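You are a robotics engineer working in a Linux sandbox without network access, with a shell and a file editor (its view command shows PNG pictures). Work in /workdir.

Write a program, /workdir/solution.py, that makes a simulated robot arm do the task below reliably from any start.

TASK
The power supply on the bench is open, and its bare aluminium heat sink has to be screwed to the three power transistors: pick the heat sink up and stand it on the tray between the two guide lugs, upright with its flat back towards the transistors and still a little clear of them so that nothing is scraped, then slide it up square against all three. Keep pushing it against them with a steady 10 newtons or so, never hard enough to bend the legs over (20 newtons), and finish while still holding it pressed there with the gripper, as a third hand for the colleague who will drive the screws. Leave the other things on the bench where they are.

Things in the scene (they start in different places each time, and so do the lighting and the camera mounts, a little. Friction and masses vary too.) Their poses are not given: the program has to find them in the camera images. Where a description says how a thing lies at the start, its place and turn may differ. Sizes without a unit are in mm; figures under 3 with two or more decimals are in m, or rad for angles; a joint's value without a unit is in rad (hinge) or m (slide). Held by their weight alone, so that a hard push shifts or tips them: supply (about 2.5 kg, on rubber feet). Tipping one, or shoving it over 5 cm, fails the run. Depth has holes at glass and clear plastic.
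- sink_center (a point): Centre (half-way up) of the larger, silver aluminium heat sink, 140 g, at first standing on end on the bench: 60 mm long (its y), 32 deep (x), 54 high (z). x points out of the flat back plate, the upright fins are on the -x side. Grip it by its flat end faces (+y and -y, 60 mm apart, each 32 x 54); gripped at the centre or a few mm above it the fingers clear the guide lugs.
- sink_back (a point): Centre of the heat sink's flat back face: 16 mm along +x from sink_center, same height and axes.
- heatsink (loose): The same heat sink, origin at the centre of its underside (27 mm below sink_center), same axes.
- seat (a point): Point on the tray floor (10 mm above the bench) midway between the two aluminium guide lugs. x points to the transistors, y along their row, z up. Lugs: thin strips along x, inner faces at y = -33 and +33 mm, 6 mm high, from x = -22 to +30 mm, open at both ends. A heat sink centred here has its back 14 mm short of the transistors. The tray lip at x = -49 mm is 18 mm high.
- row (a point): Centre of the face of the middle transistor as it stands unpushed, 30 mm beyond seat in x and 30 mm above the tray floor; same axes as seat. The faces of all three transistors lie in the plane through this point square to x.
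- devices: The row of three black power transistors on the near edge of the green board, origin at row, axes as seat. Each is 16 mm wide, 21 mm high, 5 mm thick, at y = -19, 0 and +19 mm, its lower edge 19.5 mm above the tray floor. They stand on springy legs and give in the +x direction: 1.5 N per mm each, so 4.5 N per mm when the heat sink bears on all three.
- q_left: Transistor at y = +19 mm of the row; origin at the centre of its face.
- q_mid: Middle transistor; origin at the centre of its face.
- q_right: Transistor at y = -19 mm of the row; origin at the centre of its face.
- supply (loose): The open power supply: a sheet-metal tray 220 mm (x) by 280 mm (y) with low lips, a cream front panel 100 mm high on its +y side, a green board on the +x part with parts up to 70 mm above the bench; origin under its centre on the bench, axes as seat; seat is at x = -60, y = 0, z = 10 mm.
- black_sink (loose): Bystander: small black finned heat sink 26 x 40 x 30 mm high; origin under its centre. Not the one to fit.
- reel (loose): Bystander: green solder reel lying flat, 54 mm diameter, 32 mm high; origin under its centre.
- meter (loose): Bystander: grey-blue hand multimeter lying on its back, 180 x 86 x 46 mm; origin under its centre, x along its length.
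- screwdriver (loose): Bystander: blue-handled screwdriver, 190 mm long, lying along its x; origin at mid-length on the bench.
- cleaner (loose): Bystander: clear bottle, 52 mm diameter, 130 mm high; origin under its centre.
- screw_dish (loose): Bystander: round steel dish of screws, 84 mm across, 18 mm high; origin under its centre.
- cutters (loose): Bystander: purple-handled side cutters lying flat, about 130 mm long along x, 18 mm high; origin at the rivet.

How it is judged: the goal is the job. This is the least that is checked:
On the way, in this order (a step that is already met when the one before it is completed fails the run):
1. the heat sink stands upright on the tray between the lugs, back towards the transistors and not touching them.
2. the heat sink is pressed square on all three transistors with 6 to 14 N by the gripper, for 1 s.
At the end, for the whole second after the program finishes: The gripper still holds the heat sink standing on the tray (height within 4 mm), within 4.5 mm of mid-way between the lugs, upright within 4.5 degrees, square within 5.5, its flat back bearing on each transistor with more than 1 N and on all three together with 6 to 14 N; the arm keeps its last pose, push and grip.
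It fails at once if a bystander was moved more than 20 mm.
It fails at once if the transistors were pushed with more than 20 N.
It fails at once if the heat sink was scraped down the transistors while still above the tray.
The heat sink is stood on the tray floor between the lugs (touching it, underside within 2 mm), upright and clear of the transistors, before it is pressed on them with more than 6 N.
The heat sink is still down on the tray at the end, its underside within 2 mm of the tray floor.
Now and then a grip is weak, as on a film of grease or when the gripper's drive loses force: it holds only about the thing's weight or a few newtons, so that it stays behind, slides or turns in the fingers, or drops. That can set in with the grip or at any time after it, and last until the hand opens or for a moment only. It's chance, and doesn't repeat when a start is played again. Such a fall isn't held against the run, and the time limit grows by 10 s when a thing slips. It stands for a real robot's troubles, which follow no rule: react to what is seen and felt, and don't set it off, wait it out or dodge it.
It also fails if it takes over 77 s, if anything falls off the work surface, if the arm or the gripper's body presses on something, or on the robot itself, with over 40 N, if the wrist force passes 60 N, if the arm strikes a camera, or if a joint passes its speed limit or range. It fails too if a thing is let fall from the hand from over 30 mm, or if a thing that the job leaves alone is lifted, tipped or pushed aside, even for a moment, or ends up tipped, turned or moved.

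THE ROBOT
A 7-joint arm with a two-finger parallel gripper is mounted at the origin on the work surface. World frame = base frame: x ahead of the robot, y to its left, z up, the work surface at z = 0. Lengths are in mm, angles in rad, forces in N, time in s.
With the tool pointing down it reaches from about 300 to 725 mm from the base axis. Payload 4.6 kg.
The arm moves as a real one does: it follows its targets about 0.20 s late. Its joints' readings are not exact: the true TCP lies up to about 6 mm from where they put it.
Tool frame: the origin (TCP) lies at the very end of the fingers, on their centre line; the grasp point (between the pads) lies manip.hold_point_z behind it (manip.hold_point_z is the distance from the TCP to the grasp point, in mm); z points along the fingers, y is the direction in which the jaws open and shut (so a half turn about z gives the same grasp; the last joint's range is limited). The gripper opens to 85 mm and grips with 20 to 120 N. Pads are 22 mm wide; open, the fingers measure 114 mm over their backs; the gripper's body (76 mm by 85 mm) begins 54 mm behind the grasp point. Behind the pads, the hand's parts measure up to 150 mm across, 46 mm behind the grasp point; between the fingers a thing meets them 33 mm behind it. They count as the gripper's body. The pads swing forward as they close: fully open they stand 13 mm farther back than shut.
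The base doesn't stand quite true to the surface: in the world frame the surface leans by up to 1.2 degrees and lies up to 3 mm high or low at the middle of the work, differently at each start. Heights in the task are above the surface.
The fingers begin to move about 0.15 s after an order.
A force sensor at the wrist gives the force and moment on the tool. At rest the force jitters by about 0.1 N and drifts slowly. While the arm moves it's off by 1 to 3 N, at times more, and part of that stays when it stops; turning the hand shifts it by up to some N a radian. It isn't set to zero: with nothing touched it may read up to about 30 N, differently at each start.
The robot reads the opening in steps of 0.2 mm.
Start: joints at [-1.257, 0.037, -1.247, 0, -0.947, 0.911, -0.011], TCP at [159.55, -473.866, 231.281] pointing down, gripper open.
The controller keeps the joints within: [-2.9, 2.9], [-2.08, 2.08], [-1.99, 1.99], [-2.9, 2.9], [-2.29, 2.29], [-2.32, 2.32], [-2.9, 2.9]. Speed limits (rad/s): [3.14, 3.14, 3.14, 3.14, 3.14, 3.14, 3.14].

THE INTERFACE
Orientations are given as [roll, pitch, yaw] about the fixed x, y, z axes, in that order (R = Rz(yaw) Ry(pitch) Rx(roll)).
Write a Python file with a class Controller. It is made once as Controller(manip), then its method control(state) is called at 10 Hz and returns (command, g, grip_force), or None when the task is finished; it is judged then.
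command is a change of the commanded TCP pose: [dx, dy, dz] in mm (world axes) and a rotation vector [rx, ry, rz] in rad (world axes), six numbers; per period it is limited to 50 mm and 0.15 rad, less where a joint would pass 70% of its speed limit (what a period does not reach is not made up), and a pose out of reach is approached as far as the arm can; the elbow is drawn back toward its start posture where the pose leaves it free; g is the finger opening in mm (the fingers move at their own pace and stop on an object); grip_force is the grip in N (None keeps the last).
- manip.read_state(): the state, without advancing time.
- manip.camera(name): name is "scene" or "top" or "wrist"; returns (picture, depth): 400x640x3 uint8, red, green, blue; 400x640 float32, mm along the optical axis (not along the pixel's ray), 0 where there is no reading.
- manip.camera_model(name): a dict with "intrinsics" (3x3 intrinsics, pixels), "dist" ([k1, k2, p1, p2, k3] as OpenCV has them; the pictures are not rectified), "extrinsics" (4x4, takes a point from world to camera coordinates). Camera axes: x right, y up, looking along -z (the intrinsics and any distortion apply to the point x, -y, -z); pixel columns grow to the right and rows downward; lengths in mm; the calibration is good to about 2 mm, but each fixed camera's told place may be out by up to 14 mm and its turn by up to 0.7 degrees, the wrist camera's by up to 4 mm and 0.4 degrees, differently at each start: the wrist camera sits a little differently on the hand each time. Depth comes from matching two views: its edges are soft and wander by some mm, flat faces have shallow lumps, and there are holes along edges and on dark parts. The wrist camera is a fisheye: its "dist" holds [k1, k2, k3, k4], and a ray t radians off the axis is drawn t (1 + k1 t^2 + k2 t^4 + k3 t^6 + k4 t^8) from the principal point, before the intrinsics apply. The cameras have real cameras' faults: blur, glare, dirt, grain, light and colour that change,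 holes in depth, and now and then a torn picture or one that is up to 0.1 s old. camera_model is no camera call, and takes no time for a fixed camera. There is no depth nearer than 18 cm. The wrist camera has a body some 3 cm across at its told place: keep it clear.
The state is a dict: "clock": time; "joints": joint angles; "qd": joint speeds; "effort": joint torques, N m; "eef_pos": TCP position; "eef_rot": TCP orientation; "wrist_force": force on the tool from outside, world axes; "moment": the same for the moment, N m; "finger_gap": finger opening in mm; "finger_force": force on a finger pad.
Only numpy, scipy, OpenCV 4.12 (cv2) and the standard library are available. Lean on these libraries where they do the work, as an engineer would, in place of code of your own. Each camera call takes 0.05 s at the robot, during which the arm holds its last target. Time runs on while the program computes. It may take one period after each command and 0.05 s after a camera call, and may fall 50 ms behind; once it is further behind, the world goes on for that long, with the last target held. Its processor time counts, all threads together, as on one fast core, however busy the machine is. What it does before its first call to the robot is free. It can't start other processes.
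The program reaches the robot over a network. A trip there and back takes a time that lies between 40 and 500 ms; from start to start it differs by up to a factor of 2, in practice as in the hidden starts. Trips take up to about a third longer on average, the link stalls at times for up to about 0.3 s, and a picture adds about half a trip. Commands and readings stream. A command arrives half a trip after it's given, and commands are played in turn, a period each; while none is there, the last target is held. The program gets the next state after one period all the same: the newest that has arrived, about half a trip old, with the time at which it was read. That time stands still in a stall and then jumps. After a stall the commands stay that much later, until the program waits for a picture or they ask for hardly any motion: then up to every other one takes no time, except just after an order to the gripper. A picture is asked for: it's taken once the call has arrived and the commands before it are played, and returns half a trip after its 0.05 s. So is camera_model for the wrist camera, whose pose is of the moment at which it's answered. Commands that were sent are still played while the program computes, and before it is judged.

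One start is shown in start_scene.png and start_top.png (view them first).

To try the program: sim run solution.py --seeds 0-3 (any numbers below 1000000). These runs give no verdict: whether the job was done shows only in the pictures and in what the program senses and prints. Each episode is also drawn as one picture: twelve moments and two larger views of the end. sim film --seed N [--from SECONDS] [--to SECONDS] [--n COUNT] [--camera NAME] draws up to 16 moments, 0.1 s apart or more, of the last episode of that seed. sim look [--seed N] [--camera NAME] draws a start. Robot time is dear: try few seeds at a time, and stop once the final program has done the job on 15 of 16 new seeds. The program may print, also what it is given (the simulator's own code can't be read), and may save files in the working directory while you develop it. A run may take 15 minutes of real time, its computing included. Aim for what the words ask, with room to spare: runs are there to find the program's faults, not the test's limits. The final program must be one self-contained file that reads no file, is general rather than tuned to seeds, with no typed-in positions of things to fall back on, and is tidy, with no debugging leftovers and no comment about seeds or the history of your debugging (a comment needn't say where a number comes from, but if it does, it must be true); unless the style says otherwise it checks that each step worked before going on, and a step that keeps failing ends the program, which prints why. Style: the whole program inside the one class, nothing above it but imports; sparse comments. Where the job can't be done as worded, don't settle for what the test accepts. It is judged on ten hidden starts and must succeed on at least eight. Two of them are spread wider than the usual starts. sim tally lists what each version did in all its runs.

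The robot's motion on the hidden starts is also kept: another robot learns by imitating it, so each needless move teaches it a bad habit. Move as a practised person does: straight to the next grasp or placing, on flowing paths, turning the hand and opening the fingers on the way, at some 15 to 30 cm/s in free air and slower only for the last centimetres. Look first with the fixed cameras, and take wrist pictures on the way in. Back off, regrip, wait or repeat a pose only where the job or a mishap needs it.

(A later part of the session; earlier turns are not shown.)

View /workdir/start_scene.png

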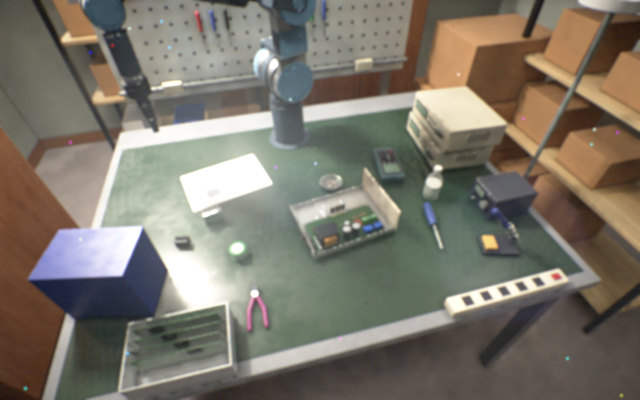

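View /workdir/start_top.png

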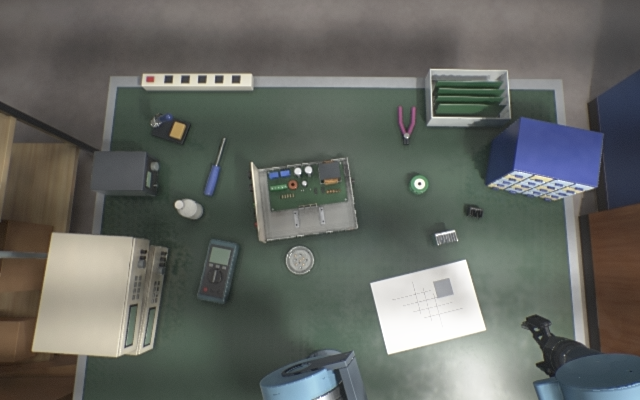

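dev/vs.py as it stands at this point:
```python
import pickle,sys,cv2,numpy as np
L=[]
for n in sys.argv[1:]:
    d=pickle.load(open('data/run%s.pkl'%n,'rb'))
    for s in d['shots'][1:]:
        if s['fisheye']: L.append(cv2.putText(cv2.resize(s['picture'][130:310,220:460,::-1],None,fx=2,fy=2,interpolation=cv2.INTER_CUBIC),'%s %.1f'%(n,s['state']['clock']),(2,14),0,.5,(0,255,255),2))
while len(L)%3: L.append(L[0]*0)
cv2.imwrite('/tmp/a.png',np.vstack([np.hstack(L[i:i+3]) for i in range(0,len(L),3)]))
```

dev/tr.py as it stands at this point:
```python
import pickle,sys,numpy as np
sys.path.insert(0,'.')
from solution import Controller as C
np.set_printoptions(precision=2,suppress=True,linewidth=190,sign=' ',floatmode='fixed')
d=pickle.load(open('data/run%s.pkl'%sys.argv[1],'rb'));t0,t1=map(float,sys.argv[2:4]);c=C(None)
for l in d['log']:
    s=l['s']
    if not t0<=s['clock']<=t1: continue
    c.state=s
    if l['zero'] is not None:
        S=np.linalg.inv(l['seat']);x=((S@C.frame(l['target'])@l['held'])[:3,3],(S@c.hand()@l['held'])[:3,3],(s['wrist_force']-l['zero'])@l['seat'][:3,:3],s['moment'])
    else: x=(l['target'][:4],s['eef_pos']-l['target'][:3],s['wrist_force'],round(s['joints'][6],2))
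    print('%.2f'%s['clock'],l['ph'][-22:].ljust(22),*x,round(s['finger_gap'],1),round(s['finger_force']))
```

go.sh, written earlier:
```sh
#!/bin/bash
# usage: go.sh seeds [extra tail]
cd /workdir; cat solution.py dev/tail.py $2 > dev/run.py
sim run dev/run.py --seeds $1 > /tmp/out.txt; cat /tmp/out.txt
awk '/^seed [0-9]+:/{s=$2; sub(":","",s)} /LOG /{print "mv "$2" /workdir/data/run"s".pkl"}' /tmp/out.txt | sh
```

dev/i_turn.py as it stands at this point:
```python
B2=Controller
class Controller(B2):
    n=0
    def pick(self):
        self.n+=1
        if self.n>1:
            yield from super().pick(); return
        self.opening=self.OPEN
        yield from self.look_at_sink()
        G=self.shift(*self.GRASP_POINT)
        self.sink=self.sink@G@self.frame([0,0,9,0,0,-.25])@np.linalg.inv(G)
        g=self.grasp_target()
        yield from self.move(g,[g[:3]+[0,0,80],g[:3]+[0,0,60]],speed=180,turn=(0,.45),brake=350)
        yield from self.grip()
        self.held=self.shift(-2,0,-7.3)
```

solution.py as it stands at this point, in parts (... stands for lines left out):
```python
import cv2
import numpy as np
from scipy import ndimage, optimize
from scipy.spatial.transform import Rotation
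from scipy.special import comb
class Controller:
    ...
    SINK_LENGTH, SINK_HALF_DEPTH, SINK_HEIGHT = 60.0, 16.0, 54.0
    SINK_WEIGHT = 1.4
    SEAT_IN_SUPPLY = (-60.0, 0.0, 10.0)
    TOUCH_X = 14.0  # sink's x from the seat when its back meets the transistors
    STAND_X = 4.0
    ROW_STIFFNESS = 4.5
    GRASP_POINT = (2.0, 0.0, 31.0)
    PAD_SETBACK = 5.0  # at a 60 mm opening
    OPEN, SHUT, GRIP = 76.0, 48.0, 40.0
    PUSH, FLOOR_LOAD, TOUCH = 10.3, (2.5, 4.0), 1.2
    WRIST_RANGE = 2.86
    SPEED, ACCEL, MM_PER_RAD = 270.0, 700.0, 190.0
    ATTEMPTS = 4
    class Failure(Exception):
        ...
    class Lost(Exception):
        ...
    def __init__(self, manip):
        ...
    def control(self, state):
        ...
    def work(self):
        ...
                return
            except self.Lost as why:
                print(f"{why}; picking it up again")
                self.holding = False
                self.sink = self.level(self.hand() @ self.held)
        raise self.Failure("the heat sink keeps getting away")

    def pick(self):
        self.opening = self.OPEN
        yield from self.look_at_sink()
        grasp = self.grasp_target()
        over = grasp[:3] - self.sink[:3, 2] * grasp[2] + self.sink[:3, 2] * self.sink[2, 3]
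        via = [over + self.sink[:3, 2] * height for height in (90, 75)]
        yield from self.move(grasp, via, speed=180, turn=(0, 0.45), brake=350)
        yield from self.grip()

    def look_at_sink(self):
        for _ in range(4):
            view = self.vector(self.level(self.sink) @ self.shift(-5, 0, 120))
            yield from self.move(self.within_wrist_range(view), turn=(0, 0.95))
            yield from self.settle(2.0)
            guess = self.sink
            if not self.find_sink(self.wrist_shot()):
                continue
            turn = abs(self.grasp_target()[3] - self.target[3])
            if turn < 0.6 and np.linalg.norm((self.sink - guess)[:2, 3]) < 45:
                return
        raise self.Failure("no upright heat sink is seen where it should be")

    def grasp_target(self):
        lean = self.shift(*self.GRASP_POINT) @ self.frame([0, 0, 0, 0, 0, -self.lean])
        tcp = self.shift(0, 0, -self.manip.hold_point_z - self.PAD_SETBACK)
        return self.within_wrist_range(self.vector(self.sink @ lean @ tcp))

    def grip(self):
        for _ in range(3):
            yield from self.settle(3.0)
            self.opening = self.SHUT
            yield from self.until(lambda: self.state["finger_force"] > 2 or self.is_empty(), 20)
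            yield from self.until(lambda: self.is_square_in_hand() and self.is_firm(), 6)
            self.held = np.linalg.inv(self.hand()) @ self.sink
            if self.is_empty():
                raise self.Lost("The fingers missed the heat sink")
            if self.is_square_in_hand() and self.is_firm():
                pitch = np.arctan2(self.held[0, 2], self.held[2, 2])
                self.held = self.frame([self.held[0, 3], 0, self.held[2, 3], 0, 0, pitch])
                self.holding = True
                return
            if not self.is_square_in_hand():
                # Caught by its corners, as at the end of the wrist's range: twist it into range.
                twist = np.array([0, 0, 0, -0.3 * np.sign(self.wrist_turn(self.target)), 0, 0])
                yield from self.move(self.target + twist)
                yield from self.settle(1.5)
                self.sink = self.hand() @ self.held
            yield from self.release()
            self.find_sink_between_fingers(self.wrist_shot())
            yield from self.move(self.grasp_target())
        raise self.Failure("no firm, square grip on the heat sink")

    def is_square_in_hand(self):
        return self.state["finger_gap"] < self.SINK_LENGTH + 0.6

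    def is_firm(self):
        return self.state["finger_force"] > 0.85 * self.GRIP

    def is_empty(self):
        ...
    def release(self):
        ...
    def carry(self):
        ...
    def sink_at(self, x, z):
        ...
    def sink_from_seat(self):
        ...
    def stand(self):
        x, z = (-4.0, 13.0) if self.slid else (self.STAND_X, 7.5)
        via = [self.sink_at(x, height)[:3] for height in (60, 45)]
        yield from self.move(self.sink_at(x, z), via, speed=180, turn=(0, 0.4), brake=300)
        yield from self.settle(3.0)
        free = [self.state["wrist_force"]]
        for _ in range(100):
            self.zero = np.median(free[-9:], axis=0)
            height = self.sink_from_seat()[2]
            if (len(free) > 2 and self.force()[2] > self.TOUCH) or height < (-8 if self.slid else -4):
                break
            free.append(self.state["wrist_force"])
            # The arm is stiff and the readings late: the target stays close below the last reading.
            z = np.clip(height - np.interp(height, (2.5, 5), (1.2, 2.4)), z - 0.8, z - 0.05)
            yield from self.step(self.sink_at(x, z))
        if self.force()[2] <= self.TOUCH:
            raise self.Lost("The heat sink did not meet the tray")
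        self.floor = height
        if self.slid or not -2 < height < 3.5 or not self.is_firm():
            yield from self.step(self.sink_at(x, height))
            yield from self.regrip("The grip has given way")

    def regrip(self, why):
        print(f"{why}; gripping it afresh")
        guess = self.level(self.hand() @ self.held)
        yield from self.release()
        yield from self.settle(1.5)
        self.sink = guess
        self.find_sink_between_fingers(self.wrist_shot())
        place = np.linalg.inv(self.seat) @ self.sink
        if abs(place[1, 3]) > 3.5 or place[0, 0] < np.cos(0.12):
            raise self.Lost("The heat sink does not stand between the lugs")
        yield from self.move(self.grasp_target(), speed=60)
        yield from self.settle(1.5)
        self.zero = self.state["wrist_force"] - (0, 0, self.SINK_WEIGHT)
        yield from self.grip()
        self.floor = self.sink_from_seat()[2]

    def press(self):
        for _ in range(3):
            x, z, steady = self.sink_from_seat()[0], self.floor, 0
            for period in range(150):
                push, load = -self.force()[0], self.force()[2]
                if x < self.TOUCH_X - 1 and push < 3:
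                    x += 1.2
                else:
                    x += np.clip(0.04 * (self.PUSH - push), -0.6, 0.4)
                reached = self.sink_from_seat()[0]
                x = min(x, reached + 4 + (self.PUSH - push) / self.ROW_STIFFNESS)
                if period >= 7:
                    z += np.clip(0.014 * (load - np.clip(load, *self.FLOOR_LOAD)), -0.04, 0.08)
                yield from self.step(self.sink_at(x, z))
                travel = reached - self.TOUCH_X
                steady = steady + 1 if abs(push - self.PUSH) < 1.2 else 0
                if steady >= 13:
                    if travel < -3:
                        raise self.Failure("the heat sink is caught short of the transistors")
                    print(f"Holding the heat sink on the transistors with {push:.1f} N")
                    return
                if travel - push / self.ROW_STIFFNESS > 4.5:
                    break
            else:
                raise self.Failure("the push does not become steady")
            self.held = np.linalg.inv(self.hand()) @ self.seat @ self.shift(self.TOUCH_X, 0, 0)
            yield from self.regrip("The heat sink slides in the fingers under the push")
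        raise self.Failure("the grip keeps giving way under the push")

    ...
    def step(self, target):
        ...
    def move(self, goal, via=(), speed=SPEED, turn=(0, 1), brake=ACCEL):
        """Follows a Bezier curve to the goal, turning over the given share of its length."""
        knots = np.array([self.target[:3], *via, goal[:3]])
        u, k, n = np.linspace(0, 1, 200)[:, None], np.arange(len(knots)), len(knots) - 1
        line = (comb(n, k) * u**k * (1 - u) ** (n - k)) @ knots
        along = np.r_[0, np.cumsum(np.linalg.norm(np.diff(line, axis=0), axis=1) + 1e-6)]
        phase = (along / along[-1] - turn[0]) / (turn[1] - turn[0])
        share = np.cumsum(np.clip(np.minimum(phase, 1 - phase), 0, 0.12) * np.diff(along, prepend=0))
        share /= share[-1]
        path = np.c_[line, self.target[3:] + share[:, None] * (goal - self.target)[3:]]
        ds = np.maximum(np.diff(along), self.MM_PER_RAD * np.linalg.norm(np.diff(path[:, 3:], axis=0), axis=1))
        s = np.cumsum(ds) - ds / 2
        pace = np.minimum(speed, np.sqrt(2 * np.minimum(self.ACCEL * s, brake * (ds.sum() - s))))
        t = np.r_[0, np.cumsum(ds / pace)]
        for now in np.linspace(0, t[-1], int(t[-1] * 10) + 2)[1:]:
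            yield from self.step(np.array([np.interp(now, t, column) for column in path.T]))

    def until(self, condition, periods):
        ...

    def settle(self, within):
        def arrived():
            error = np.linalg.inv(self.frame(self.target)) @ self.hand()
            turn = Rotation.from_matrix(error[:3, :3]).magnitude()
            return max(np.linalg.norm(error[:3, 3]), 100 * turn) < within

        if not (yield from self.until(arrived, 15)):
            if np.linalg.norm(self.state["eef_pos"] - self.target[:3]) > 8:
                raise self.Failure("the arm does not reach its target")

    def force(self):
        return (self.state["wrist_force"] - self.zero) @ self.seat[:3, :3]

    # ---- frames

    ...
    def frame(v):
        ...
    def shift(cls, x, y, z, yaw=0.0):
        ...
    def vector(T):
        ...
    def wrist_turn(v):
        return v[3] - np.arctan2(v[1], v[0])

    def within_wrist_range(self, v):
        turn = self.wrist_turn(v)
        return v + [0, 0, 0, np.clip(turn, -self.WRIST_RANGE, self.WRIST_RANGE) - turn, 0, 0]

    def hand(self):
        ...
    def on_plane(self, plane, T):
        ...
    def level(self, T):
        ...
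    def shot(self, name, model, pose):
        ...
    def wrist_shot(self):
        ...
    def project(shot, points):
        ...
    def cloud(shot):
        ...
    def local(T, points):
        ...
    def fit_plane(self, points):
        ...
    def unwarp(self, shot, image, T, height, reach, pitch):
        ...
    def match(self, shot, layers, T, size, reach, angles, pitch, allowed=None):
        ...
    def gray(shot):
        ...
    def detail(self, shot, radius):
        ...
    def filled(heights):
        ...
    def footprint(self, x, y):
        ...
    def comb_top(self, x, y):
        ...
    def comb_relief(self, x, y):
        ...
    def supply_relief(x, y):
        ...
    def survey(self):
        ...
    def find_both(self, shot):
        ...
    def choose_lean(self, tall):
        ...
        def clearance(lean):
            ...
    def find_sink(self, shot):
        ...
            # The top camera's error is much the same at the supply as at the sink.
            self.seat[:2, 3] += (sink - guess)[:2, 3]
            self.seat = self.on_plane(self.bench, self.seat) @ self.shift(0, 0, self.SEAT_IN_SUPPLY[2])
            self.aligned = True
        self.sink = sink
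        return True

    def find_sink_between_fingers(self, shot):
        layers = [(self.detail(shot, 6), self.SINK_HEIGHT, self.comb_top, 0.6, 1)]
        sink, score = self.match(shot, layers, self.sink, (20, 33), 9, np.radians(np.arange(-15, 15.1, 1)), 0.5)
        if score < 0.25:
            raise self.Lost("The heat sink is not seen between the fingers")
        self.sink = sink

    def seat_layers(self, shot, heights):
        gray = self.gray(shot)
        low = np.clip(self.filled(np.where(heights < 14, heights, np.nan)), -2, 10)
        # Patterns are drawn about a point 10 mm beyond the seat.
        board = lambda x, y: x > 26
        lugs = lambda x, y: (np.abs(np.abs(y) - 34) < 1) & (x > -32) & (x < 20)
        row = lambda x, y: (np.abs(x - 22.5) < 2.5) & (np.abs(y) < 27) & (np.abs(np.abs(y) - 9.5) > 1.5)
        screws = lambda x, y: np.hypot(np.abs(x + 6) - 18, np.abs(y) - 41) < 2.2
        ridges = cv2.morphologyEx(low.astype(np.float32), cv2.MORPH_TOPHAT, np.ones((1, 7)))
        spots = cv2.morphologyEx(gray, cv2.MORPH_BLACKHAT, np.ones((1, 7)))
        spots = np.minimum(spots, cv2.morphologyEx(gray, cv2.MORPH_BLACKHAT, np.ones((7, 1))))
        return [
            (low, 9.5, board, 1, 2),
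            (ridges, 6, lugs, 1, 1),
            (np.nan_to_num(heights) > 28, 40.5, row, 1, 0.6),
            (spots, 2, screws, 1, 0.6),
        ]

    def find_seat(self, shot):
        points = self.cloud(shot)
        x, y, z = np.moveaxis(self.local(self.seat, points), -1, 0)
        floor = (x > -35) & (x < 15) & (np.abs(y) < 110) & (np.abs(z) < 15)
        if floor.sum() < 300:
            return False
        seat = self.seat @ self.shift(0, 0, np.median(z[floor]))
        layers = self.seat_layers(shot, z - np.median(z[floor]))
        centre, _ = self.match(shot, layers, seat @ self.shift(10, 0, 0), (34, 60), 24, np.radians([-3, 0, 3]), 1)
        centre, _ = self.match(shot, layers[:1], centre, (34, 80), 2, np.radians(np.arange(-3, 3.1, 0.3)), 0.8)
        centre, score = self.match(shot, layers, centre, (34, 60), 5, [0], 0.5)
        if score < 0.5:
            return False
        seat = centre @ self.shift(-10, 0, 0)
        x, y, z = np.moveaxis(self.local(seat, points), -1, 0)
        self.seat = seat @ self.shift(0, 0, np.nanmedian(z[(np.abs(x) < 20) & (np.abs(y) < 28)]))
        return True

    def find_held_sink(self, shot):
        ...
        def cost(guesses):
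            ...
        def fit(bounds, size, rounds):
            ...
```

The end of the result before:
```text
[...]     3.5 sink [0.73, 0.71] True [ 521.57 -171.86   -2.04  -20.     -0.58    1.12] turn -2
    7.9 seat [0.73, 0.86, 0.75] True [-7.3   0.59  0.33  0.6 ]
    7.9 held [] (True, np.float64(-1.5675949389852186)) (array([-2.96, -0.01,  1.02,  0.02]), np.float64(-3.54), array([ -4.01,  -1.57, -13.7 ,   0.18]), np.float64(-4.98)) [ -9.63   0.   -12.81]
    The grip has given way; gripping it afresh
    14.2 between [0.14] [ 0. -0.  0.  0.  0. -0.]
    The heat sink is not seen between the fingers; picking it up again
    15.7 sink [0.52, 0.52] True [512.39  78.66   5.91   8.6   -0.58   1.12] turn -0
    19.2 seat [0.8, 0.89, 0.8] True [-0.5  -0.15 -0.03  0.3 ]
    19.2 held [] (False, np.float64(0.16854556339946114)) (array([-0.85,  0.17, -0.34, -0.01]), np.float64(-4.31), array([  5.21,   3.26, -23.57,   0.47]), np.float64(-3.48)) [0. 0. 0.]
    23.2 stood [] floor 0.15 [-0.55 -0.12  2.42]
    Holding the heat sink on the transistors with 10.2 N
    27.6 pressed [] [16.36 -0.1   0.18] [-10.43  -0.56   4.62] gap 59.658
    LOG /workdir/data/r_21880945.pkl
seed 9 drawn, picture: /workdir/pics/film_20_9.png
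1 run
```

```bash
cd /workdir; python3 dev/vs.py 51 9 6; python3 dev/tr.py 51 4.8 8 | cut -c1-135;  python3 dev/tr.py 9 9.5 14.5 | cut -c1-135; python3 dev/tr.py 6 5 8 | cut -c1-135
```

View /tmp/a.png

```text
4.85 pick/grip/settle/until [ 578.52 -395.42    3.60   -3.09] [ 0.08 -0.04  7.93] [ 4.66 -9.79  8.97] 2.49 76.0 0
4.99 pick/grip/until        [ 578.52 -395.42    3.60   -3.09] [ 0.04 -0.14  2.50] [ 5.36 -9.70  8.84] 2.49 76.0 0
5.08 pick/grip/until        [ 578.52 -395.42    3.60   -3.09] [ 0.14 -0.25  1.30] [ 5.53 -9.75  9.21] 2.49 76.0 0
5.18 pick/grip/until        [ 578.52 -395.42    3.60   -3.09] [ 0.35 -0.40  0.83] [ 5.24 -9.83  9.58] 2.49 76.0 0
5.28 pick/grip/until        [ 578.52 -395.42    3.60   -3.09] [ 0.51 -0.51  0.58] [ 5.33 -9.92  9.64] 2.49 76.0 0
5.38 pick/grip/until        [ 578.52 -395.42    3.60   -3.09] [ 0.28 -0.36  0.42] [ 1.64 -4.83 42.25] 2.49 64.1 34
5.47 pick/grip/until        [ 578.52 -395.42    3.60   -3.09] [ 0.44 -0.50  0.69] [ 4.50 -9.42 22.71] 2.49 63.7 40
5.56 pick/grip/until        [ 578.52 -395.42    3.60   -3.09] [ 0.45 -0.51  0.70] [ 5.20 -9.25 21.09] 2.49 63.7 40
5.66 pick/grip/until        [ 578.52 -395.42    3.60   -3.09] [ 0.44 -0.49  0.71] [ 5.24 -9.87 19.30] 2.49 63.7 40
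5.78 pick/grip/until        [ 578.52 -395.42    3.60   -3.09] [ 0.43 -0.50  0.71] [ 5.39 -9.65 18.78] 2.49 63.7 40
5.88 pick/grip/until        [ 578.52 -395.42    3.60   -3.09] [ 0.43 -0.50  0.72] [ 5.51 -9.62 19.21] 2.49 63.7 40
5.97 pick/grip/move         [ 578.52 -395.42    3.60   -3.07] [ 0.42 -0.49  0.69] [ 5.53 -9.77 19.14] 2.49 63.7 40
6.08 pick/grip/move         [ 578.52 -395.42    3.60   -3.02] [ 0.42 -0.48  0.68] [ 5.52 -9.76 19.12] 2.49 63.7 40
6.18 pick/grip/move         [ 578.52 -395.42    3.60   -2.94] [ 0.44 -0.50  0.71] [ 5.49 -9.65 19.15] 2.49 63.7 40
6.28 pick/grip/move         [ 578.52 -395.42    3.60   -2.86] [ 0.42 -0.51  0.69] [ 5.67 -9.94 19.06] 2.49 63.7 40
6.36 pick/grip/move         [ 578.52 -395.42    3.60   -2.81] [ 0.46 -0.52  0.73] [ 5.66 -9.91 18.83] 2.48 63.7 40
6.49 pick/grip/move         [ 578.52 -395.42    3.60   -2.79] [ 0.51 -0.52  0.71] [  5.89 -10.18  18.90] 2.43 63.7 40
6.58 pick/grip/settle/until [ 578.52 -395.42    3.60   -2.79] [ 0.48 -0.53  0.71] [  5.20 -10.32  19.11] 2.37 63.7 40
6.67 pick/grip/settle/until [ 578.52 -395.42    3.60   -2.79] [ 0.47 -0.53  0.71] [  5.04 -10.33  19.28] 2.3 63.7 40
6.76 pick/grip/settle/until [ 578.52 -395.42    3.60   -2.79] [ 0.46 -0.52  0.70] [  5.54 -10.01  18.94] 2.26 63.7 40
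6.88 pick/grip/settle/until [ 578.52 -395.42    3.60   -2.79] [ 0.44 -0.56  0.72] [ 5.51 -9.83 18.51] 2.21 63.7 40
6.95 ick/grip/release/until [ 578.52 -395.42    3.60   -2.79] [ 0.43 -0.59  0.72] [  5.67 -10.15  18.56] 2.2 63.7 40
7.08 ick/grip/release/until [ 578.52 -395.42    3.60   -2.79] [ 0.43 -0.57  0.72] [  5.29 -10.08  18.93] 2.19 63.7 40
7.17 ick/grip/release/until [ 578.52 -395.42    3.60   -2.79] [ 0.44 -0.58  0.71] [ 5.22 -9.95 18.74] 2.19 63.7 40
7.28 ick/grip/release/until [ 578.52 -395.42    3.60   -2.79] [ 0.44 -0.58  0.71] [  5.10 -10.03  18.77] 2.19 63.7 40
7.38 pick/look_at_sink/move [ 578.75 -395.33    7.80   -2.79] [-0.29 -0.33 -4.13] [ 5.16 -9.98  9.34] 2.19 75.0 0
7.73 pick/look_at_sink/move [ 579.36 -395.12   18.57   -2.81] [ -1.05  -0.44 -15.04] [  4.97 -10.13   9.48] 2.19 76.0 0
7.86 pick/look_at_sink/move [ 580.33 -394.77   35.98   -2.86] [ -1.92  -0.86 -32.29] [  5.06 -10.06   9.22] 2.19 76.0 0
7.96 pick/look_at_sink/move [ 581.67 -394.29   59.93   -2.93] [ -2.99  -1.54 -55.50] [  5.41 -10.27   8.76] 2.19 76.0 0
9.53 stand/stand            [-4.00  0.00 10.99] [-3.92 -0.04 13.39] [-0.04 -0.23 -0.07] [-0.13 -0.07  0.17] 59.3 53
9.62 stand/stand            [-4.00  0.00 10.72] [-3.95 -0.06 13.12] [-0.15  0.05  0.07] [-0.13 -0.08  0.18] 59.3 53
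9.72 stand/stand            [-4.00  0.00 10.15] [-3.96 -0.08 12.55] [-0.04  0.09  0.03] [-0.12 -0.08  0.16] 59.3 53
9.82 stand/stand            [-4.00  0.00  9.55] [-3.99 -0.05 11.95] [-0.00 -0.29  0.11] [-0.13 -0.07  0.17] 59.3 53
9.90 stand/stand            [-4.00  0.00  9.12] [-4.00 -0.05 11.52] [ 0.32 -0.11  0.33] [-0.13 -0.06  0.16] 59.3 53
10.03 stand/stand            [-4.00  0.00  8.57] [-4.01 -0.04 10.97] [ 0.42 -0.15 -0.16] [-0.12 -0.06  0.16] 59.3 53
10.12 stand/stand            [-4.00  0.00  8.11] [-4.00 -0.05 10.51] [-0.01  0.02 -0.14] [-0.13 -0.06  0.18] 59.3 53
10.23 stand/stand            [-4.00  0.00  7.54] [-4.01 -0.04  9.94] [ 0.09  0.04 -0.01] [-0.13 -0.07  0.17] 59.3 53
10.32 stand/stand            [-4.00  0.00  7.07] [-4.02 -0.04  9.47] [ 0.24 -0.02 -0.15] [-0.12 -0.08  0.16] 59.3 53
10.42 stand/stand            [-4.00  0.00  6.63] [-4.00 -0.03  9.03] [ 0.11 -0.30 -0.22] [-0.13 -0.07  0.17] 59.3 53
10.53 stand/stand            [-4.00  0.00  6.07] [-4.01 -0.03  8.47] [ 0.03 -0.17 -0.24] [-0.12 -0.07  0.17] 59.3 53
10.62 stand/stand            [-4.00  0.00  5.56] [-4.01 -0.01  7.96] [-0.03 -0.10 -0.22] [-0.12 -0.07  0.16] 59.3 53
10.73 stand/stand            [-4.00  0.00  5.01] [-4.03 -0.04  7.41] [ 0.03 -0.01  0.13] [-0.13 -0.07  0.16] 59.3 53
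10.83 stand/stand            [-4.00 -0.00  4.52] [-4.04 -0.10  6.92] [-0.00  0.17  0.11] [-0.13 -0.08  0.17] 59.3 53
10.93 stand/stand            [-4.00  0.00  4.07] [-4.00 -0.13  6.47] [ 0.18 -0.02  0.27] [-0.13 -0.08  0.18] 59.3 53
11.03 stand/stand            [-4.00  0.00  3.53] [-4.02 -0.14  5.93] [-0.08  0.14  0.03] [-0.12 -0.07  0.16] 59.3 53
11.09 stand/stand            [-4.00  0.00  3.19] [-4.02 -0.13  5.59] [-0.04  0.15  0.27] [-0.12 -0.07  0.18] 59.3 53
11.22 stand/stand            [-4.00  0.00  2.55] [-4.02 -0.14  4.90] [ 0.02  0.01 -0.19] [-0.13 -0.07  0.18] 59.3 53
11.29 stand/stand            [-4.00 -0.00  2.39] [-4.02 -0.15  4.59] [-0.13 -0.14  0.21] [-0.13 -0.06  0.18] 59.3 53
11.43 stand/stand            [-4.00  0.00  2.06] [-4.00 -0.14  3.96] [-0.03 -0.35 -0.12] [-0.12 -0.06  0.17] 59.3 53
11.53 stand/stand            [-4.00  0.00  1.78] [-4.04 -0.13  3.43] [ 0.17 -0.09  0.18] [-0.13 -0.07  0.17] 59.3 53
11.62 stand/stand            [-4.00  0.00  1.59] [-4.00 -0.15  3.05] [-0.42 -0.04 -0.24] [-0.13 -0.07  0.17] 59.3 53
11.70 stand/stand            [-4.00  0.00  1.43] [-4.01 -0.15  2.76] [-0.10 -0.17 -0.18] [-0.12 -0.07  0.17] 59.3 53
11.80 stand/stand            [-4.00  0.00  1.25] [-4.01 -0.13  2.45] [-0.13  0.19 -0.06] [-0.13 -0.07  0.17] 59.3 53
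11.93 stand/stand            [-4.00  0.00  0.85] [-4.04 -0.15  2.05] [-0.17 -0.21 -0.05] [-0.13 -0.07  0.17] 59.3 53
12.00 stand/stand            [-4.00  0.00  0.72] [-4.01 -0.15  1.92] [ 0.01 -0.15  0.19] [-0.13 -0.07  0.17] 59.3 53
12.12 stand/stand            [-4.00  0.00  0.49] [-4.02 -0.17  1.69] [ 0.08  0.39 -0.19] [-0.12 -0.09  0.16] 59.3 53
12.12 stand/stand            [-4.00  0.00  0.44] [-4.02 -0.17  1.69] [ 0.08  0.39 -0.19] [-0.12 -0.09  0.16] 59.3 53
12.33 stand/stand            [-4.00  0.00 -0.03] [-4.01 -0.18  1.17] [ 0.44  0.16  0.28] [-0.13 -0.07  0.18] 59.3 53
12.40 stand/stand            [-4.00  0.00 -0.17] [-4.02 -0.20  1.03] [ 0.11 -0.00  0.17] [-0.12 -0.07  0.17] 59.3 53
12.49 stand/stand            [-4.00  0.00 -0.36] [-4.01 -0.18  0.84] [-0.08 -0.01  0.24] [-0.11 -0.07  0.18] 59.3 53
12.62 stand/stand            [-4.00  0.00 -0.57] [-4.02 -0.18  0.63] [ 0.08  0.23  0.00] [-0.13 -0.07  0.18] 59.3 53
12.72 stand/stand            [-4.00  0.00 -0.82] [-4.02 -0.17  0.38] [ 0.22 -0.26 -0.06] [-0.12 -0.07  0.16] 59.3 53
12.83 stand/stand            [-4.00  0.00 -1.08] [-4.02 -0.18  0.12] [-0.21 -0.25 -0.08] [-0.12 -0.07  0.17] 59.3 53
12.93 stand/stand            [-4.00  0.00 -1.27] [-4.02 -0.19 -0.07] [ 0.02 -0.12  0.12] [-0.12 -0.07  0.17] 59.3 53
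13.03 stand/stand            [-4.00 -0.00 -1.47] [-4.01 -0.19 -0.27] [-0.10 -0.09  0.25] [-0.11 -0.07  0.18] 59.3 53
13.12 stand/stand            [-4.00  0.00 -1.69] [-4.01 -0.22 -0.49] [ 0.02 -0.11  0.29] [-0.12 -0.08  0.17] 59.3 53
13.22 stand/stand            [-4.00  0.00 -1.92] [-4.01 -0.20 -0.72] [-0.16 -0.24  0.13] [-0.13 -0.07  0.17] 59.3 53
13.32 stand/stand            [-4.00  0.00 -0.95] [-4.00 -0.21 -0.95] [-0.41 -0.03  2.37] [-0.10 -0.09  0.17] 59.3 53
13.43 d/regrip/release/until [-4.00  0.00 -0.95] [-3.77 -0.20 -0.94] [-0.94  0.13  4.10] [-0.10 -0.10  0.17] 59.3 53
13.53 d/regrip/release/until [-4.00  0.00 -0.95] [-3.59 -0.20 -1.00] [-1.27 -0.06  7.37] [-0.08 -0.10  0.17] 59.3 53
13.62 d/regrip/release/until [-4.00  0.00 -0.95] [-3.48 -0.21 -1.00] [-1.50 -0.11  7.79] [-0.10 -0.11  0.18] 59.3 54
13.73 d/regrip/release/until [-4.00  0.00 -0.95] [-3.45 -0.22 -0.98] [-1.29 -0.09  7.60] [-0.09 -0.12  0.17] 59.3 54
13.83 d/regrip/release/until [-4.00  0.00 -0.95] [-3.52 -0.20 -1.04] [ 0.08  0.07  1.78] [-0.12 -0.12  0.17] 68.6 0
13.93 pick/look_at_sink/move [-4.51 -0.01  2.75] [-3.52 -0.21 -1.03] [-0.04 -0.19  1.60] [-0.12 -0.14  0.16] 76.0 0
14.32 pick/look_at_sink/move [-6.06 -0.03 12.33] [-3.91 -0.21 -0.92] [ 0.06 -0.00  1.52] [-0.13 -0.12  0.18] 76.0 0
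14.42 pick/look_at_sink/move [-8.75 -0.06 27.90] [-3.93 -0.21 -0.87] [ 0.11  0.19  1.36] [-0.12 -0.13  0.17] 76.0 0
14.50 pick/look_at_sink/move [-12.44  -0.11  49.44] [-4.43 -0.23 -0.54] [ 0.09 -0.21  1.03] [-0.12 -0.11  0.17] 76.0 0
5.03 pick/grip/until        [ 517.89 -230.76    8.51   -0.58] [ 0.15 -0.20  0.81] [-9.19 20.53  2.53] 0.15 76.0 0
5.10 pick/grip/until        [ 517.89 -230.76    8.51   -0.58] [ 0.14 -0.20  0.54] [-8.93 20.51  2.36] 0.15 76.0 0
5.23 pick/grip/until        [ 517.89 -230.76    8.51   -0.58] [ 0.13 -0.20  0.33] [-9.06 20.59  2.16] 0.15 65.5 0
5.33 carry/move             [ 517.89 -230.76   13.55   -0.58] [ 0.28 -0.30 -4.62] [-10.76  20.78  12.70] 0.15 59.7 43
5.42 carry/move             [ 517.89 -230.76   25.13   -0.58] [  0.28  -0.27 -16.20] [-10.70  21.00  13.21] 0.15 59.7 43
5.53 carry/move             [ 517.88 -230.71   43.45   -0.58] [  0.30  -0.35 -34.51] [-10.74  21.08  12.90] 0.15 59.7 43
5.64 carry/move             [ 517.73 -230.07   68.20   -0.58] [  0.46  -0.97 -59.20] [-9.19 20.70  0.81] 0.15 59.7 43
5.72 carry/move             [ 516.48 -224.65   93.89   -0.56] [  1.32  -6.20 -82.50] [-9.08 20.98  2.02] 0.15 59.7 0
5.83 carry/move             [ 511.77 -204.28  108.89   -0.52] [  5.83 -26.50 -88.68] [-9.70 20.47  1.50] 0.15 59.7 0
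5.94 carry/move             [ 505.90 -178.90  113.34   -0.47] [ 12.02 -52.05 -74.98] [-9.25 21.24  2.25] 0.15 59.7 0
6.03 carry/move             [ 499.95 -153.15  114.85   -0.43] [ 17.96 -77.44 -58.95] [-9.23 18.79  1.56] 0.15 61.9 0
6.13 carry/move             [ 493.98 -127.36  115.27   -0.39] [ 23.11 -97.91 -34.91] [-8.83 19.62  3.11] 0.14 61.9 0
6.21 carry/move             [ 488.02 -101.56  115.19   -0.35] [  27.29 -114.10  -20.62] [-9.99 19.95  4.27] 0.14 61.9 0
6.34 carry/move             [482.06 -75.77 114.83  -0.31] [  27.26 -112.82   -5.18] [-9.78 21.23  3.09] 0.13 61.9 0
6.42 pick/look_at_sink/move [482.76 -79.14 115.10  -0.31] [ 22.05 -89.44  -1.38] [-8.69 22.07  2.82] 0.13 52.5 0
6.54 pick/look_at_sink/move [484.56 -87.76 115.80  -0.32] [ 13.51 -51.39   0.42] [-9.52 19.93  2.54] 0.13 47.9 0
6.64 pick/look_at_sink/move [ 487.47 -101.70  116.93   -0.35] [  4.69 -11.84  -0.05] [-10.08  19.62   1.63] 0.13 47.9 0
6.70 pick/look_at_sink/move [ 491.49 -120.96  118.48   -0.39] [-2.63 21.07 -1.51] [-9.71 22.57  1.34] 0.13 47.9 0
6.84 pick/look_at_sink/move [ 495.51 -140.21  120.04   -0.43] [-10.42  54.45  -3.32] [-9.23 21.17  2.46] 0.13 59.8 0
6.92 pick/look_at_sink/move [ 498.42 -154.15  121.16   -0.45] [-13.53  66.78  -4.76] [-9.23 21.04  2.84] 0.13 71.7 0
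7.03 pick/look_at_sink/move [ 500.22 -162.78  121.86   -0.46] [-13.80  66.52  -5.16] [-9.86 21.33  2.27] 0.13 76.0 0
7.12 pick/look_at_sink/move [ 500.92 -166.14  122.13   -0.46] [-11.01  54.77  -4.21] [-9.21 21.03  3.24] 0.13 76.0 0
7.22 k_at_sink/settle/until [ 500.92 -166.14  122.13   -0.46] [-7.40 37.38 -2.83] [-9.02 20.41  1.50] 0.14 76.0 0
7.34 k_at_sink/settle/until [ 500.92 -166.14  122.13   -0.46] [-3.90 19.90 -1.51] [-8.99 19.98  3.35] 0.14 76.0 0
7.42 k_at_sink/settle/until [ 500.92 -166.14  122.13   -0.46] [-2.29 11.68 -0.86] [-8.89 20.85  2.98] 0.14 76.0 0
7.53 k_at_sink/settle/until [ 500.92 -166.14  122.13   -0.46] [-0.85  4.09 -0.27] [-8.99 19.83  2.04] 0.13 76.0 0
7.63 pick/look_at_sink/move [ 501.75 -170.03  122.08   -0.46] [-1.16  5.44  0.04] [-8.88 20.44  2.29] 0.13 76.0 0
```

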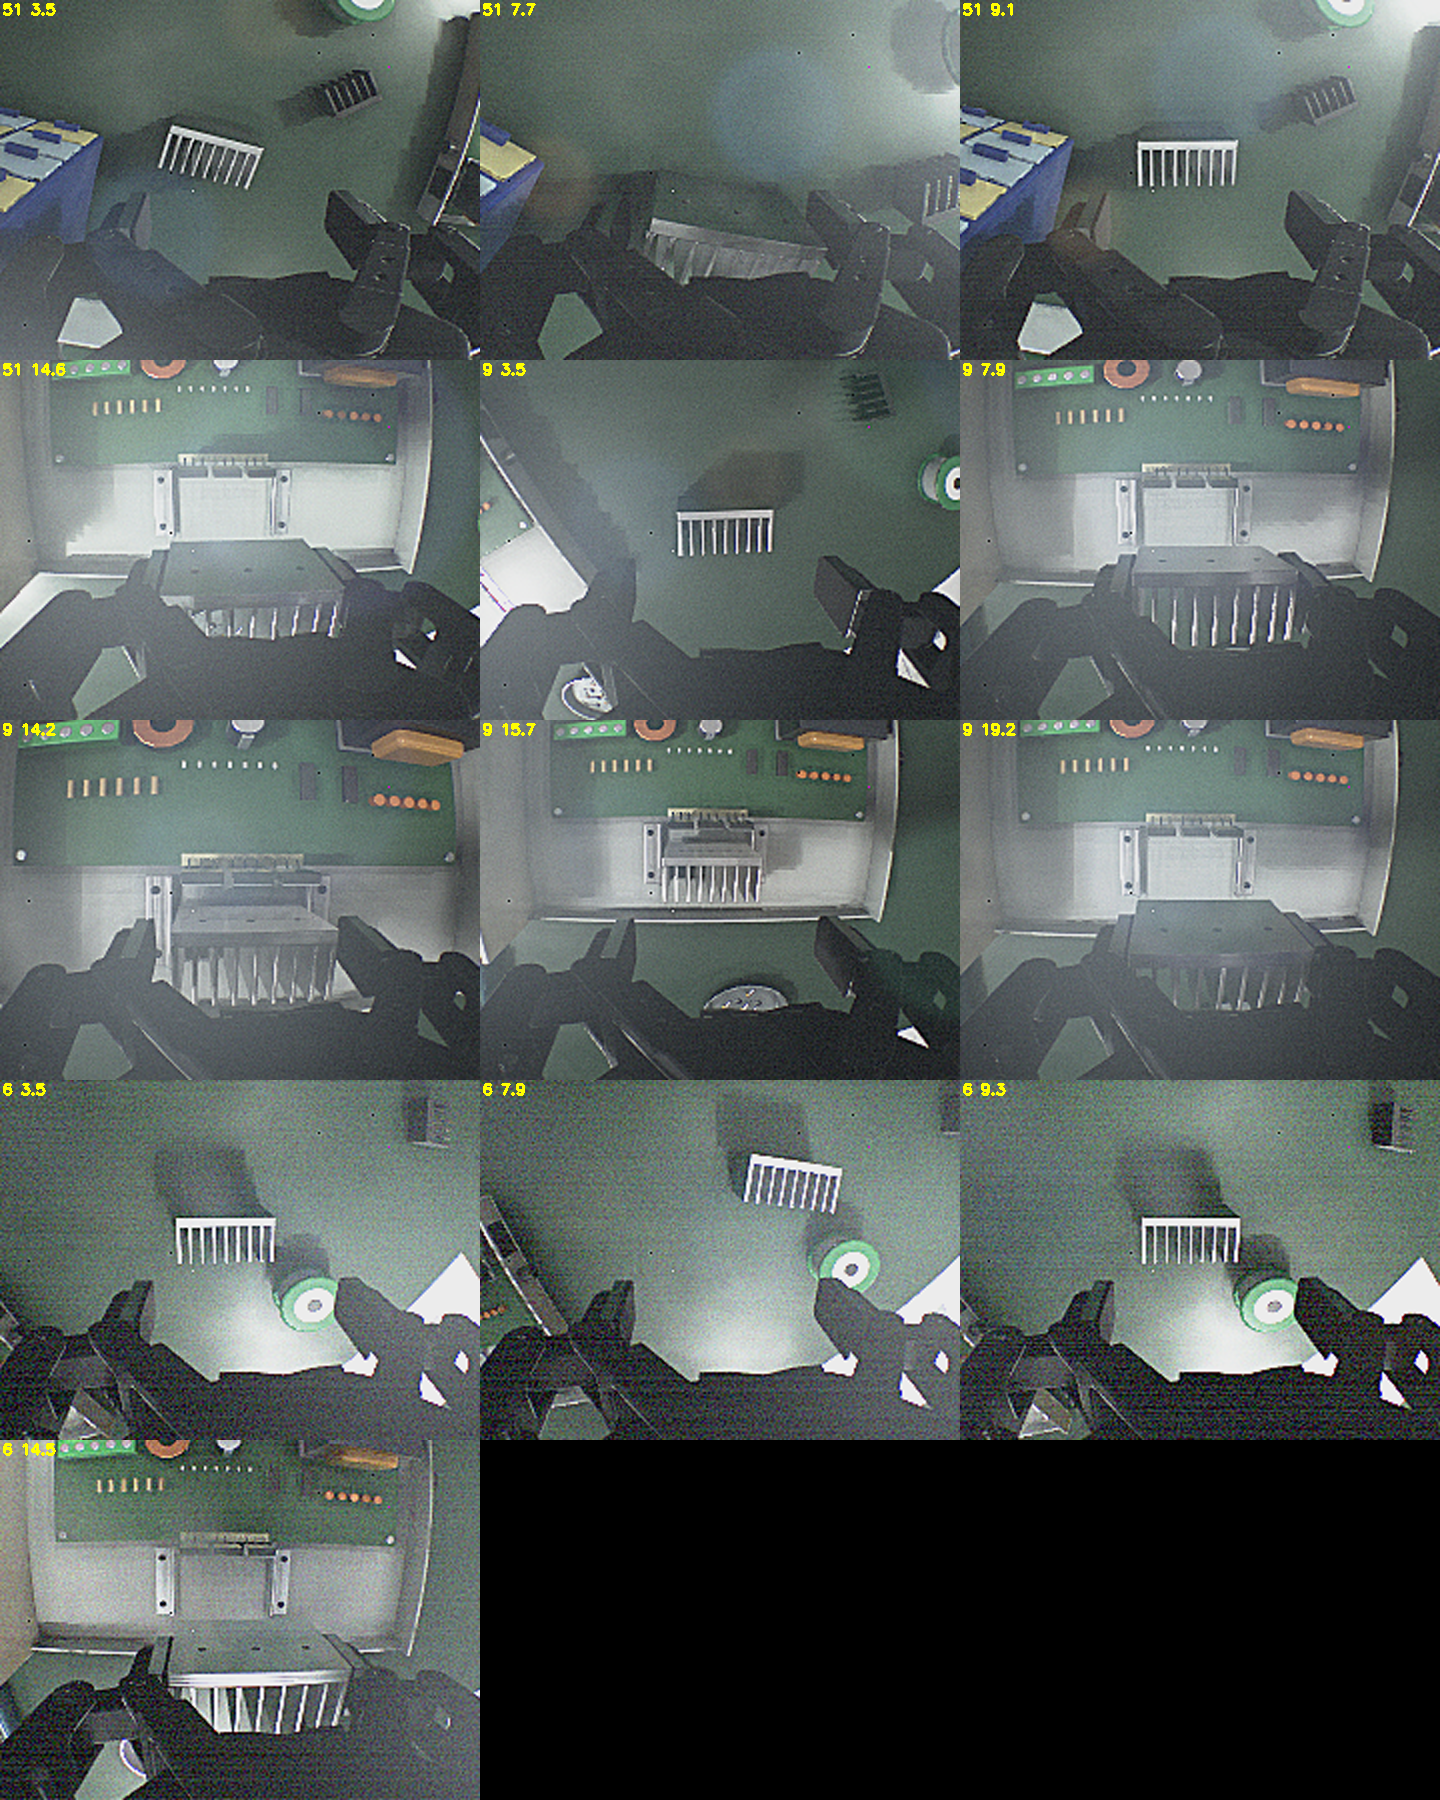

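```bash
cd /workdir; python3 - <<'E'
s=open('solution.py').read()
def R(a,b):
    global s
    assert a in s,a
    s=s.replace(a,b)
def B(a,b,new):
    global s
    i=s.index(a);j=s.index(b,i);s=s[:i]+new+s[j:]
B("    def find_sink_between_fingers","    def seat_layers","")
B("    def pick(self)","    def is_square_in_hand",'''    def pick(self):
        self.opening = self.OPEN
        yield from self.look_at_sink()
        grasp = self.vector(self.grasp_frame())
        via = [grasp[:3] + self.sink[:3, 2] * height for height in (82, 67)]
        yield from self.move(grasp, via, speed=180, turn=(0, 0.45), brake=350)
        yield from self.grip()

    def look_at_sink(self):
        for _ in range(4):
            guess = self.level(self.sink)
            yield from self.move(self.vector(guess @ self.shift(-5, 0, 120)), turn=(0, 0.95))
            yield from self.settle(2.0)
            if self.find_sink(self.wrist_shot()):
                turn = self.within_wrist_range(self.vector(self.sink))[3] - self.target[3]
                if abs(turn) < 0.6 and np.linalg.norm((self.sink - guess)[:2, 3]) < 70:
                    return
        raise self.Failure("no upright heat sink is seen where it should be")

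    def grasp_frame(self):
        pads = self.shift(*self.GRASP_POINT) @ self.frame([0, 0, 0, 0, 0, -self.lean])
        return self.sink @ pads @ self.shift(0, 0, -self.manip.hold_point_z - self.PAD_SETBACK)

    def grip(self):
        for _ in range(4):
            yield from self.settle(3.0)
            self.opening = self.SHUT
            yield from self.until(lambda: self.state["finger_force"] > 2 or self.is_empty(), 20)
            yield from self.until(lambda: self.is_square_in_hand() and self.is_firm(), 5)
            self.held = np.linalg.inv(self.hand()) @ self.sink
            skew = np.arctan2(self.held[1, 0], self.held[1, 1])
            if self.is_empty() or not (self.is_square_in_hand() or abs(skew) > 0.02):
                raise self.Lost("The fingers did not close on the ends of the heat sink")
            if self.is_square_in_hand() and self.is_firm():
                pitch = np.arctan2(self.held[0, 2], self.held[2, 2])
                self.held = self.frame([self.held[0, 3], 0, self.held[2, 3], 0, 0, pitch])
                self.holding = True
                return
            if not self.is_square_in_hand():
                # The sink faces beyond the wrist's range: twist it into range by its corners.
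                yield from self.move(self.target - (0, 0, 0, skew + 0.06 * np.sign(skew), 0, 0))
                yield from self.settle(1.5)
                self.sink = self.hand() @ self.held
            yield from self.release()
            yield from self.move(self.vector(self.grasp_frame()))
        raise self.Failure("no firm, square grip on the heat sink")

''')
R("self.SINK_LENGTH + 0.6","self.SINK_LENGTH + 0.3")
B("        if self.force()[2] <= self.TOUCH:","    def press(",'''        if self.force()[2] <= self.TOUCH:
            raise self.Lost("The heat sink did not meet the tray")
        self.floor = height
        misplaced = not -3 < height < 3.5
        if misplaced or self.slid or not self.is_firm():
            yield from self.step(self.sink_at(x, height))
            if misplaced:
                yield from self.release()
                raise self.Lost("The heat sink came down at an unexpected height")
            yield from self.regrip("The grip has given way", x)

    def regrip(self, why, x):
        """Lets the sink stand at x from the seat and takes a new grip on it."""
        print(f"{why}; gripping it afresh")
        self.sink = self.seat @ self.shift(x, 0, 0)
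        yield from self.release()
        yield from self.move(self.vector(self.grasp_frame()), speed=60)
        yield from self.settle(1.5)
        self.zero = self.state["wrist_force"] - (0, 0, self.SINK_WEIGHT)
        yield from self.grip()
        self.floor = self.sink_from_seat()[2]

''')
R('''            self.held = np.linalg.inv(self.hand()) @ self.seat @ self.shift(self.TOUCH_X, 0, 0)
''','')
R('under the push")\n        raise','under the push", self.TOUCH_X + 1)\n        raise')
R("travel < -3","travel < -5")
R('''        knots = np.array([self.target[:3], *via, goal[:3]])
''','''        goal = self.within_wrist_range(goal)
        knots = np.array([self.target[:3], *via, goal[:3]])
''')
R('''        ds = np.maximum(np.diff(along), self.MM_PER_RAD * np.linalg.norm(np.diff(path[:, 3:], axis=0), axis=1))
''','''        path = self.within_wrist_range(path)
        turning = np.linalg.norm(np.diff(path[:, 3:], axis=0), axis=1)
        turning = np.maximum(turning, 0.8 * np.abs(np.diff(self.wrist_turn(path))))
        ds = np.maximum(np.diff(along), self.MM_PER_RAD * turning)
''')
R("return v[3] - np.arctan2(v[1], v[0])","return v[..., 3] - np.arctan2(v[..., 1], v[..., 0])")
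R("return v + [0, 0, 0, np.clip(turn, -self.WRIST_RANGE, self.WRIST_RANGE) - turn, 0, 0]",
"""excess = turn - np.clip(turn, -self.WRIST_RANGE, self.WRIST_RANGE)
        return v - np.multiply.outer(excess, [0, 0, 0, 1, 0, 0])""")
R('''        if not (yield from self.until(arrived, 15)):
            if np.linalg.norm(self.state["eef_pos"] - self.target[:3]) > 8:
                raise self.Failure("the arm does not reach its target")
''','''        if (yield from self.until(arrived, 15)):
            return
        goal, self.target = self.target, self.vector(self.hand())
        yield from self.move(goal, speed=60)
        yield from self.until(arrived, 10)
        if np.linalg.norm(self.state["eef_pos"] - goal[:3]) > 6:
            raise self.Failure("the arm does not reach its target")
''')
R('''(34, 60), 5, [0], 0.5)
        if score < 0.5:''','''(34, 60), 5, [0], 0.5)
        if score < 0.57:''')
open('solution.py','w').write(s)
t=open('dev/tail.py').read()
i=t.index("    def find_sink_between");j=t.index("    def find_seat");open('dev/tail.py','w').write(t[:i]+t[j:])
t=open('dev/i_turn.py').read().replace("g=self.grasp_target()","g=self.vector(self.grasp_frame())");open('dev/i_turn.py','w').write(t)
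E
cat > dev/i_lug.py <<'E'
B2=Controller
class Controller(B2):
    n=0
    def carry(self):
        yield from super().carry()
        self.n+=1
        if self.n==1: self.seat=self.seat@self.shift(0,5.5,0)
E
dev/go.sh 51 dev/i_wrist.py; dev/go.sh 9 dev/i_turn.py; dev/go.sh 7 dev/i_lug.py
```

```text
seed 51: ran (21.22 s, 0.53 s of it while the program computed)
  peaks (forces smoothed over 0.04 s; joint_speed as a share of its limit): {'wrist_N': 15.43, 'joint_speed': 0.56}
  printed:
    0.4 top [0.85, 0.86, 0.8, 0.34, 0.77] True [ 580.5  -382.74    3.97 -192.01] [498.05 -19.03  10.15  -8.5 ] 0.0
    3.5 sink [0.71, 0.72] True [ 580.46 -395.92   -3.7  -192.01   -0.67    0.09] turn -158
    12.3 seat [0.75, 0.87, 0.76] True [-0.51  2.45 -0.21  0.9 ]
    12.3 held [] (False, np.float64(0.9588303331690443)) (array([-2.03,  0.96, -2.2 , -0.01]), np.float64(-4.78), array([-2.34,  1.06, -2.26, -0.01]), np.float64(-4.59)) [0. 0. 0.]
    15.9 stood [] floor 0.95 [-0.4  -0.13  2.51]
    Holding the heat sink on the transistors with 10.9 N
    19.7 pressed [] [17.13 -0.23  1.08] [-10.8    0.01   3.6 ] gap 59.658
    LOG /workdir/data/r_21983168.pkl
seed 51 drawn, picture: /workdir/pics/film_21_51.png
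1 run
seed 9: ran (21.18 s, 0.58 s of it while the program computed)
  peaks (forces smoothed over 0.04 s; joint_speed as a share of its limit): {'wrist_N': 13.87, 'joint_speed': 0.37}
  printed:
    0.4 top [0.87, 0.85, 0.85, 0.37, 0.82] True [ 534.44 -165.18    1.03  -22.  ] [535.44  84.67   8.78   7.5 ] 0.0
    3.6 sink [0.73, 0.71] True [ 521.57 -171.86   -2.05  -20.     -0.58    1.1 ] turn -2
    7.9 seat [0.74, 0.87, 0.76] True [-7.3   0.74  0.26  0.9 ]
    7.9 held [] (True, np.float64(-1.5175212770058355)) (array([-2.61, -0.01,  1.83,  0.03]), np.float64(-2.47), array([ -4.73,  -1.52, -10.58,   0.24]), np.float64(-4.37)) [-12.04   0.    -9.22]
    The grip has given way; gripping it afresh
    16.1 stood [] floor 0.00 [ 0.19 -0.25  5.58]
    Holding the heat sink on the transistors with 10.0 N
    19.7 pressed [] [14.84 -0.09  0.09] [-9.41 -0.85  2.32] gap 59.658
    LOG /workdir/data/r_22001589.pkl
seed 9 drawn, picture: /workdir/pics/film_22_9.png
1 run
seed 7: ran (33.71 s, 1.14 s of it while the program computed)
  peaks (forces smoothed over 0.04 s; joint_speed as a share of its limit): {'wrist_N': 24.11, 'joint_speed': 0.34}
  printed:
    0.3 top [0.89, 0.89, 0.78, 0.35, 0.78] True [ 378.01 -403.29   -8.21   22.  ] [465.71 115.66  11.22  -7.5 ] 0.0
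    3.0 sink [0.65, 0.68] True [ 375.28 -397.39   -8.74   23.      1.03    0.23] turn 70
    8.2 seat [0.79, 0.88, 0.79] True [ 0.7  -1.99 -0.05 -0.6 ]
    8.2 held [] (False, np.float64(1.1789289679557642)) (array([-0.68,  1.18, -1.23, -0.01]), np.float64(-7.38), array([-0.93,  1.1 , -1.52, -0.01]), np.float64(-7.36)) [0. 0. 0.]
    The heat sink came down at an unexpected height; picking it up again
    12.4 sink [0.57, 0.58] True [467.5  120.05  10.12  -7.11   1.03   0.23] turn -22
    The fingers did not close on the ends of the heat sink; picking it up again
    16.1 sink [0.57, 0.59] True [468.12 116.95  10.06  -7.61   1.03   0.23] turn -22
    19.5 seat [0.78, 0.87, 0.78] True [-0.3  -5.71  0.09  0.6 ]
    19.5 held [] (False, np.float64(-0.04579889913444424)) (array([-0.87, -0.05, -0.59, -0.01]), np.float64(-7.58), array([-0.6 ,  0.16, -0.08,  0.  ]), np.float64(-7.56)) [0. 0. 0.]
    23.5 stood [] floor -0.14 [-0.75 -0.    2.95]
    The heat sink slides in the fingers under the push; gripping it afresh
    Holding the heat sink on the transistors with 10.1 N
    32.2 pressed [] [17.19  0.18  0.06] [-10.34   1.47   4.25] gap 59.658
    LOG /workdir/data/r_22022055.pkl
seed 7 drawn, picture: /workdir/pics/film_23_7.png
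1 run
```

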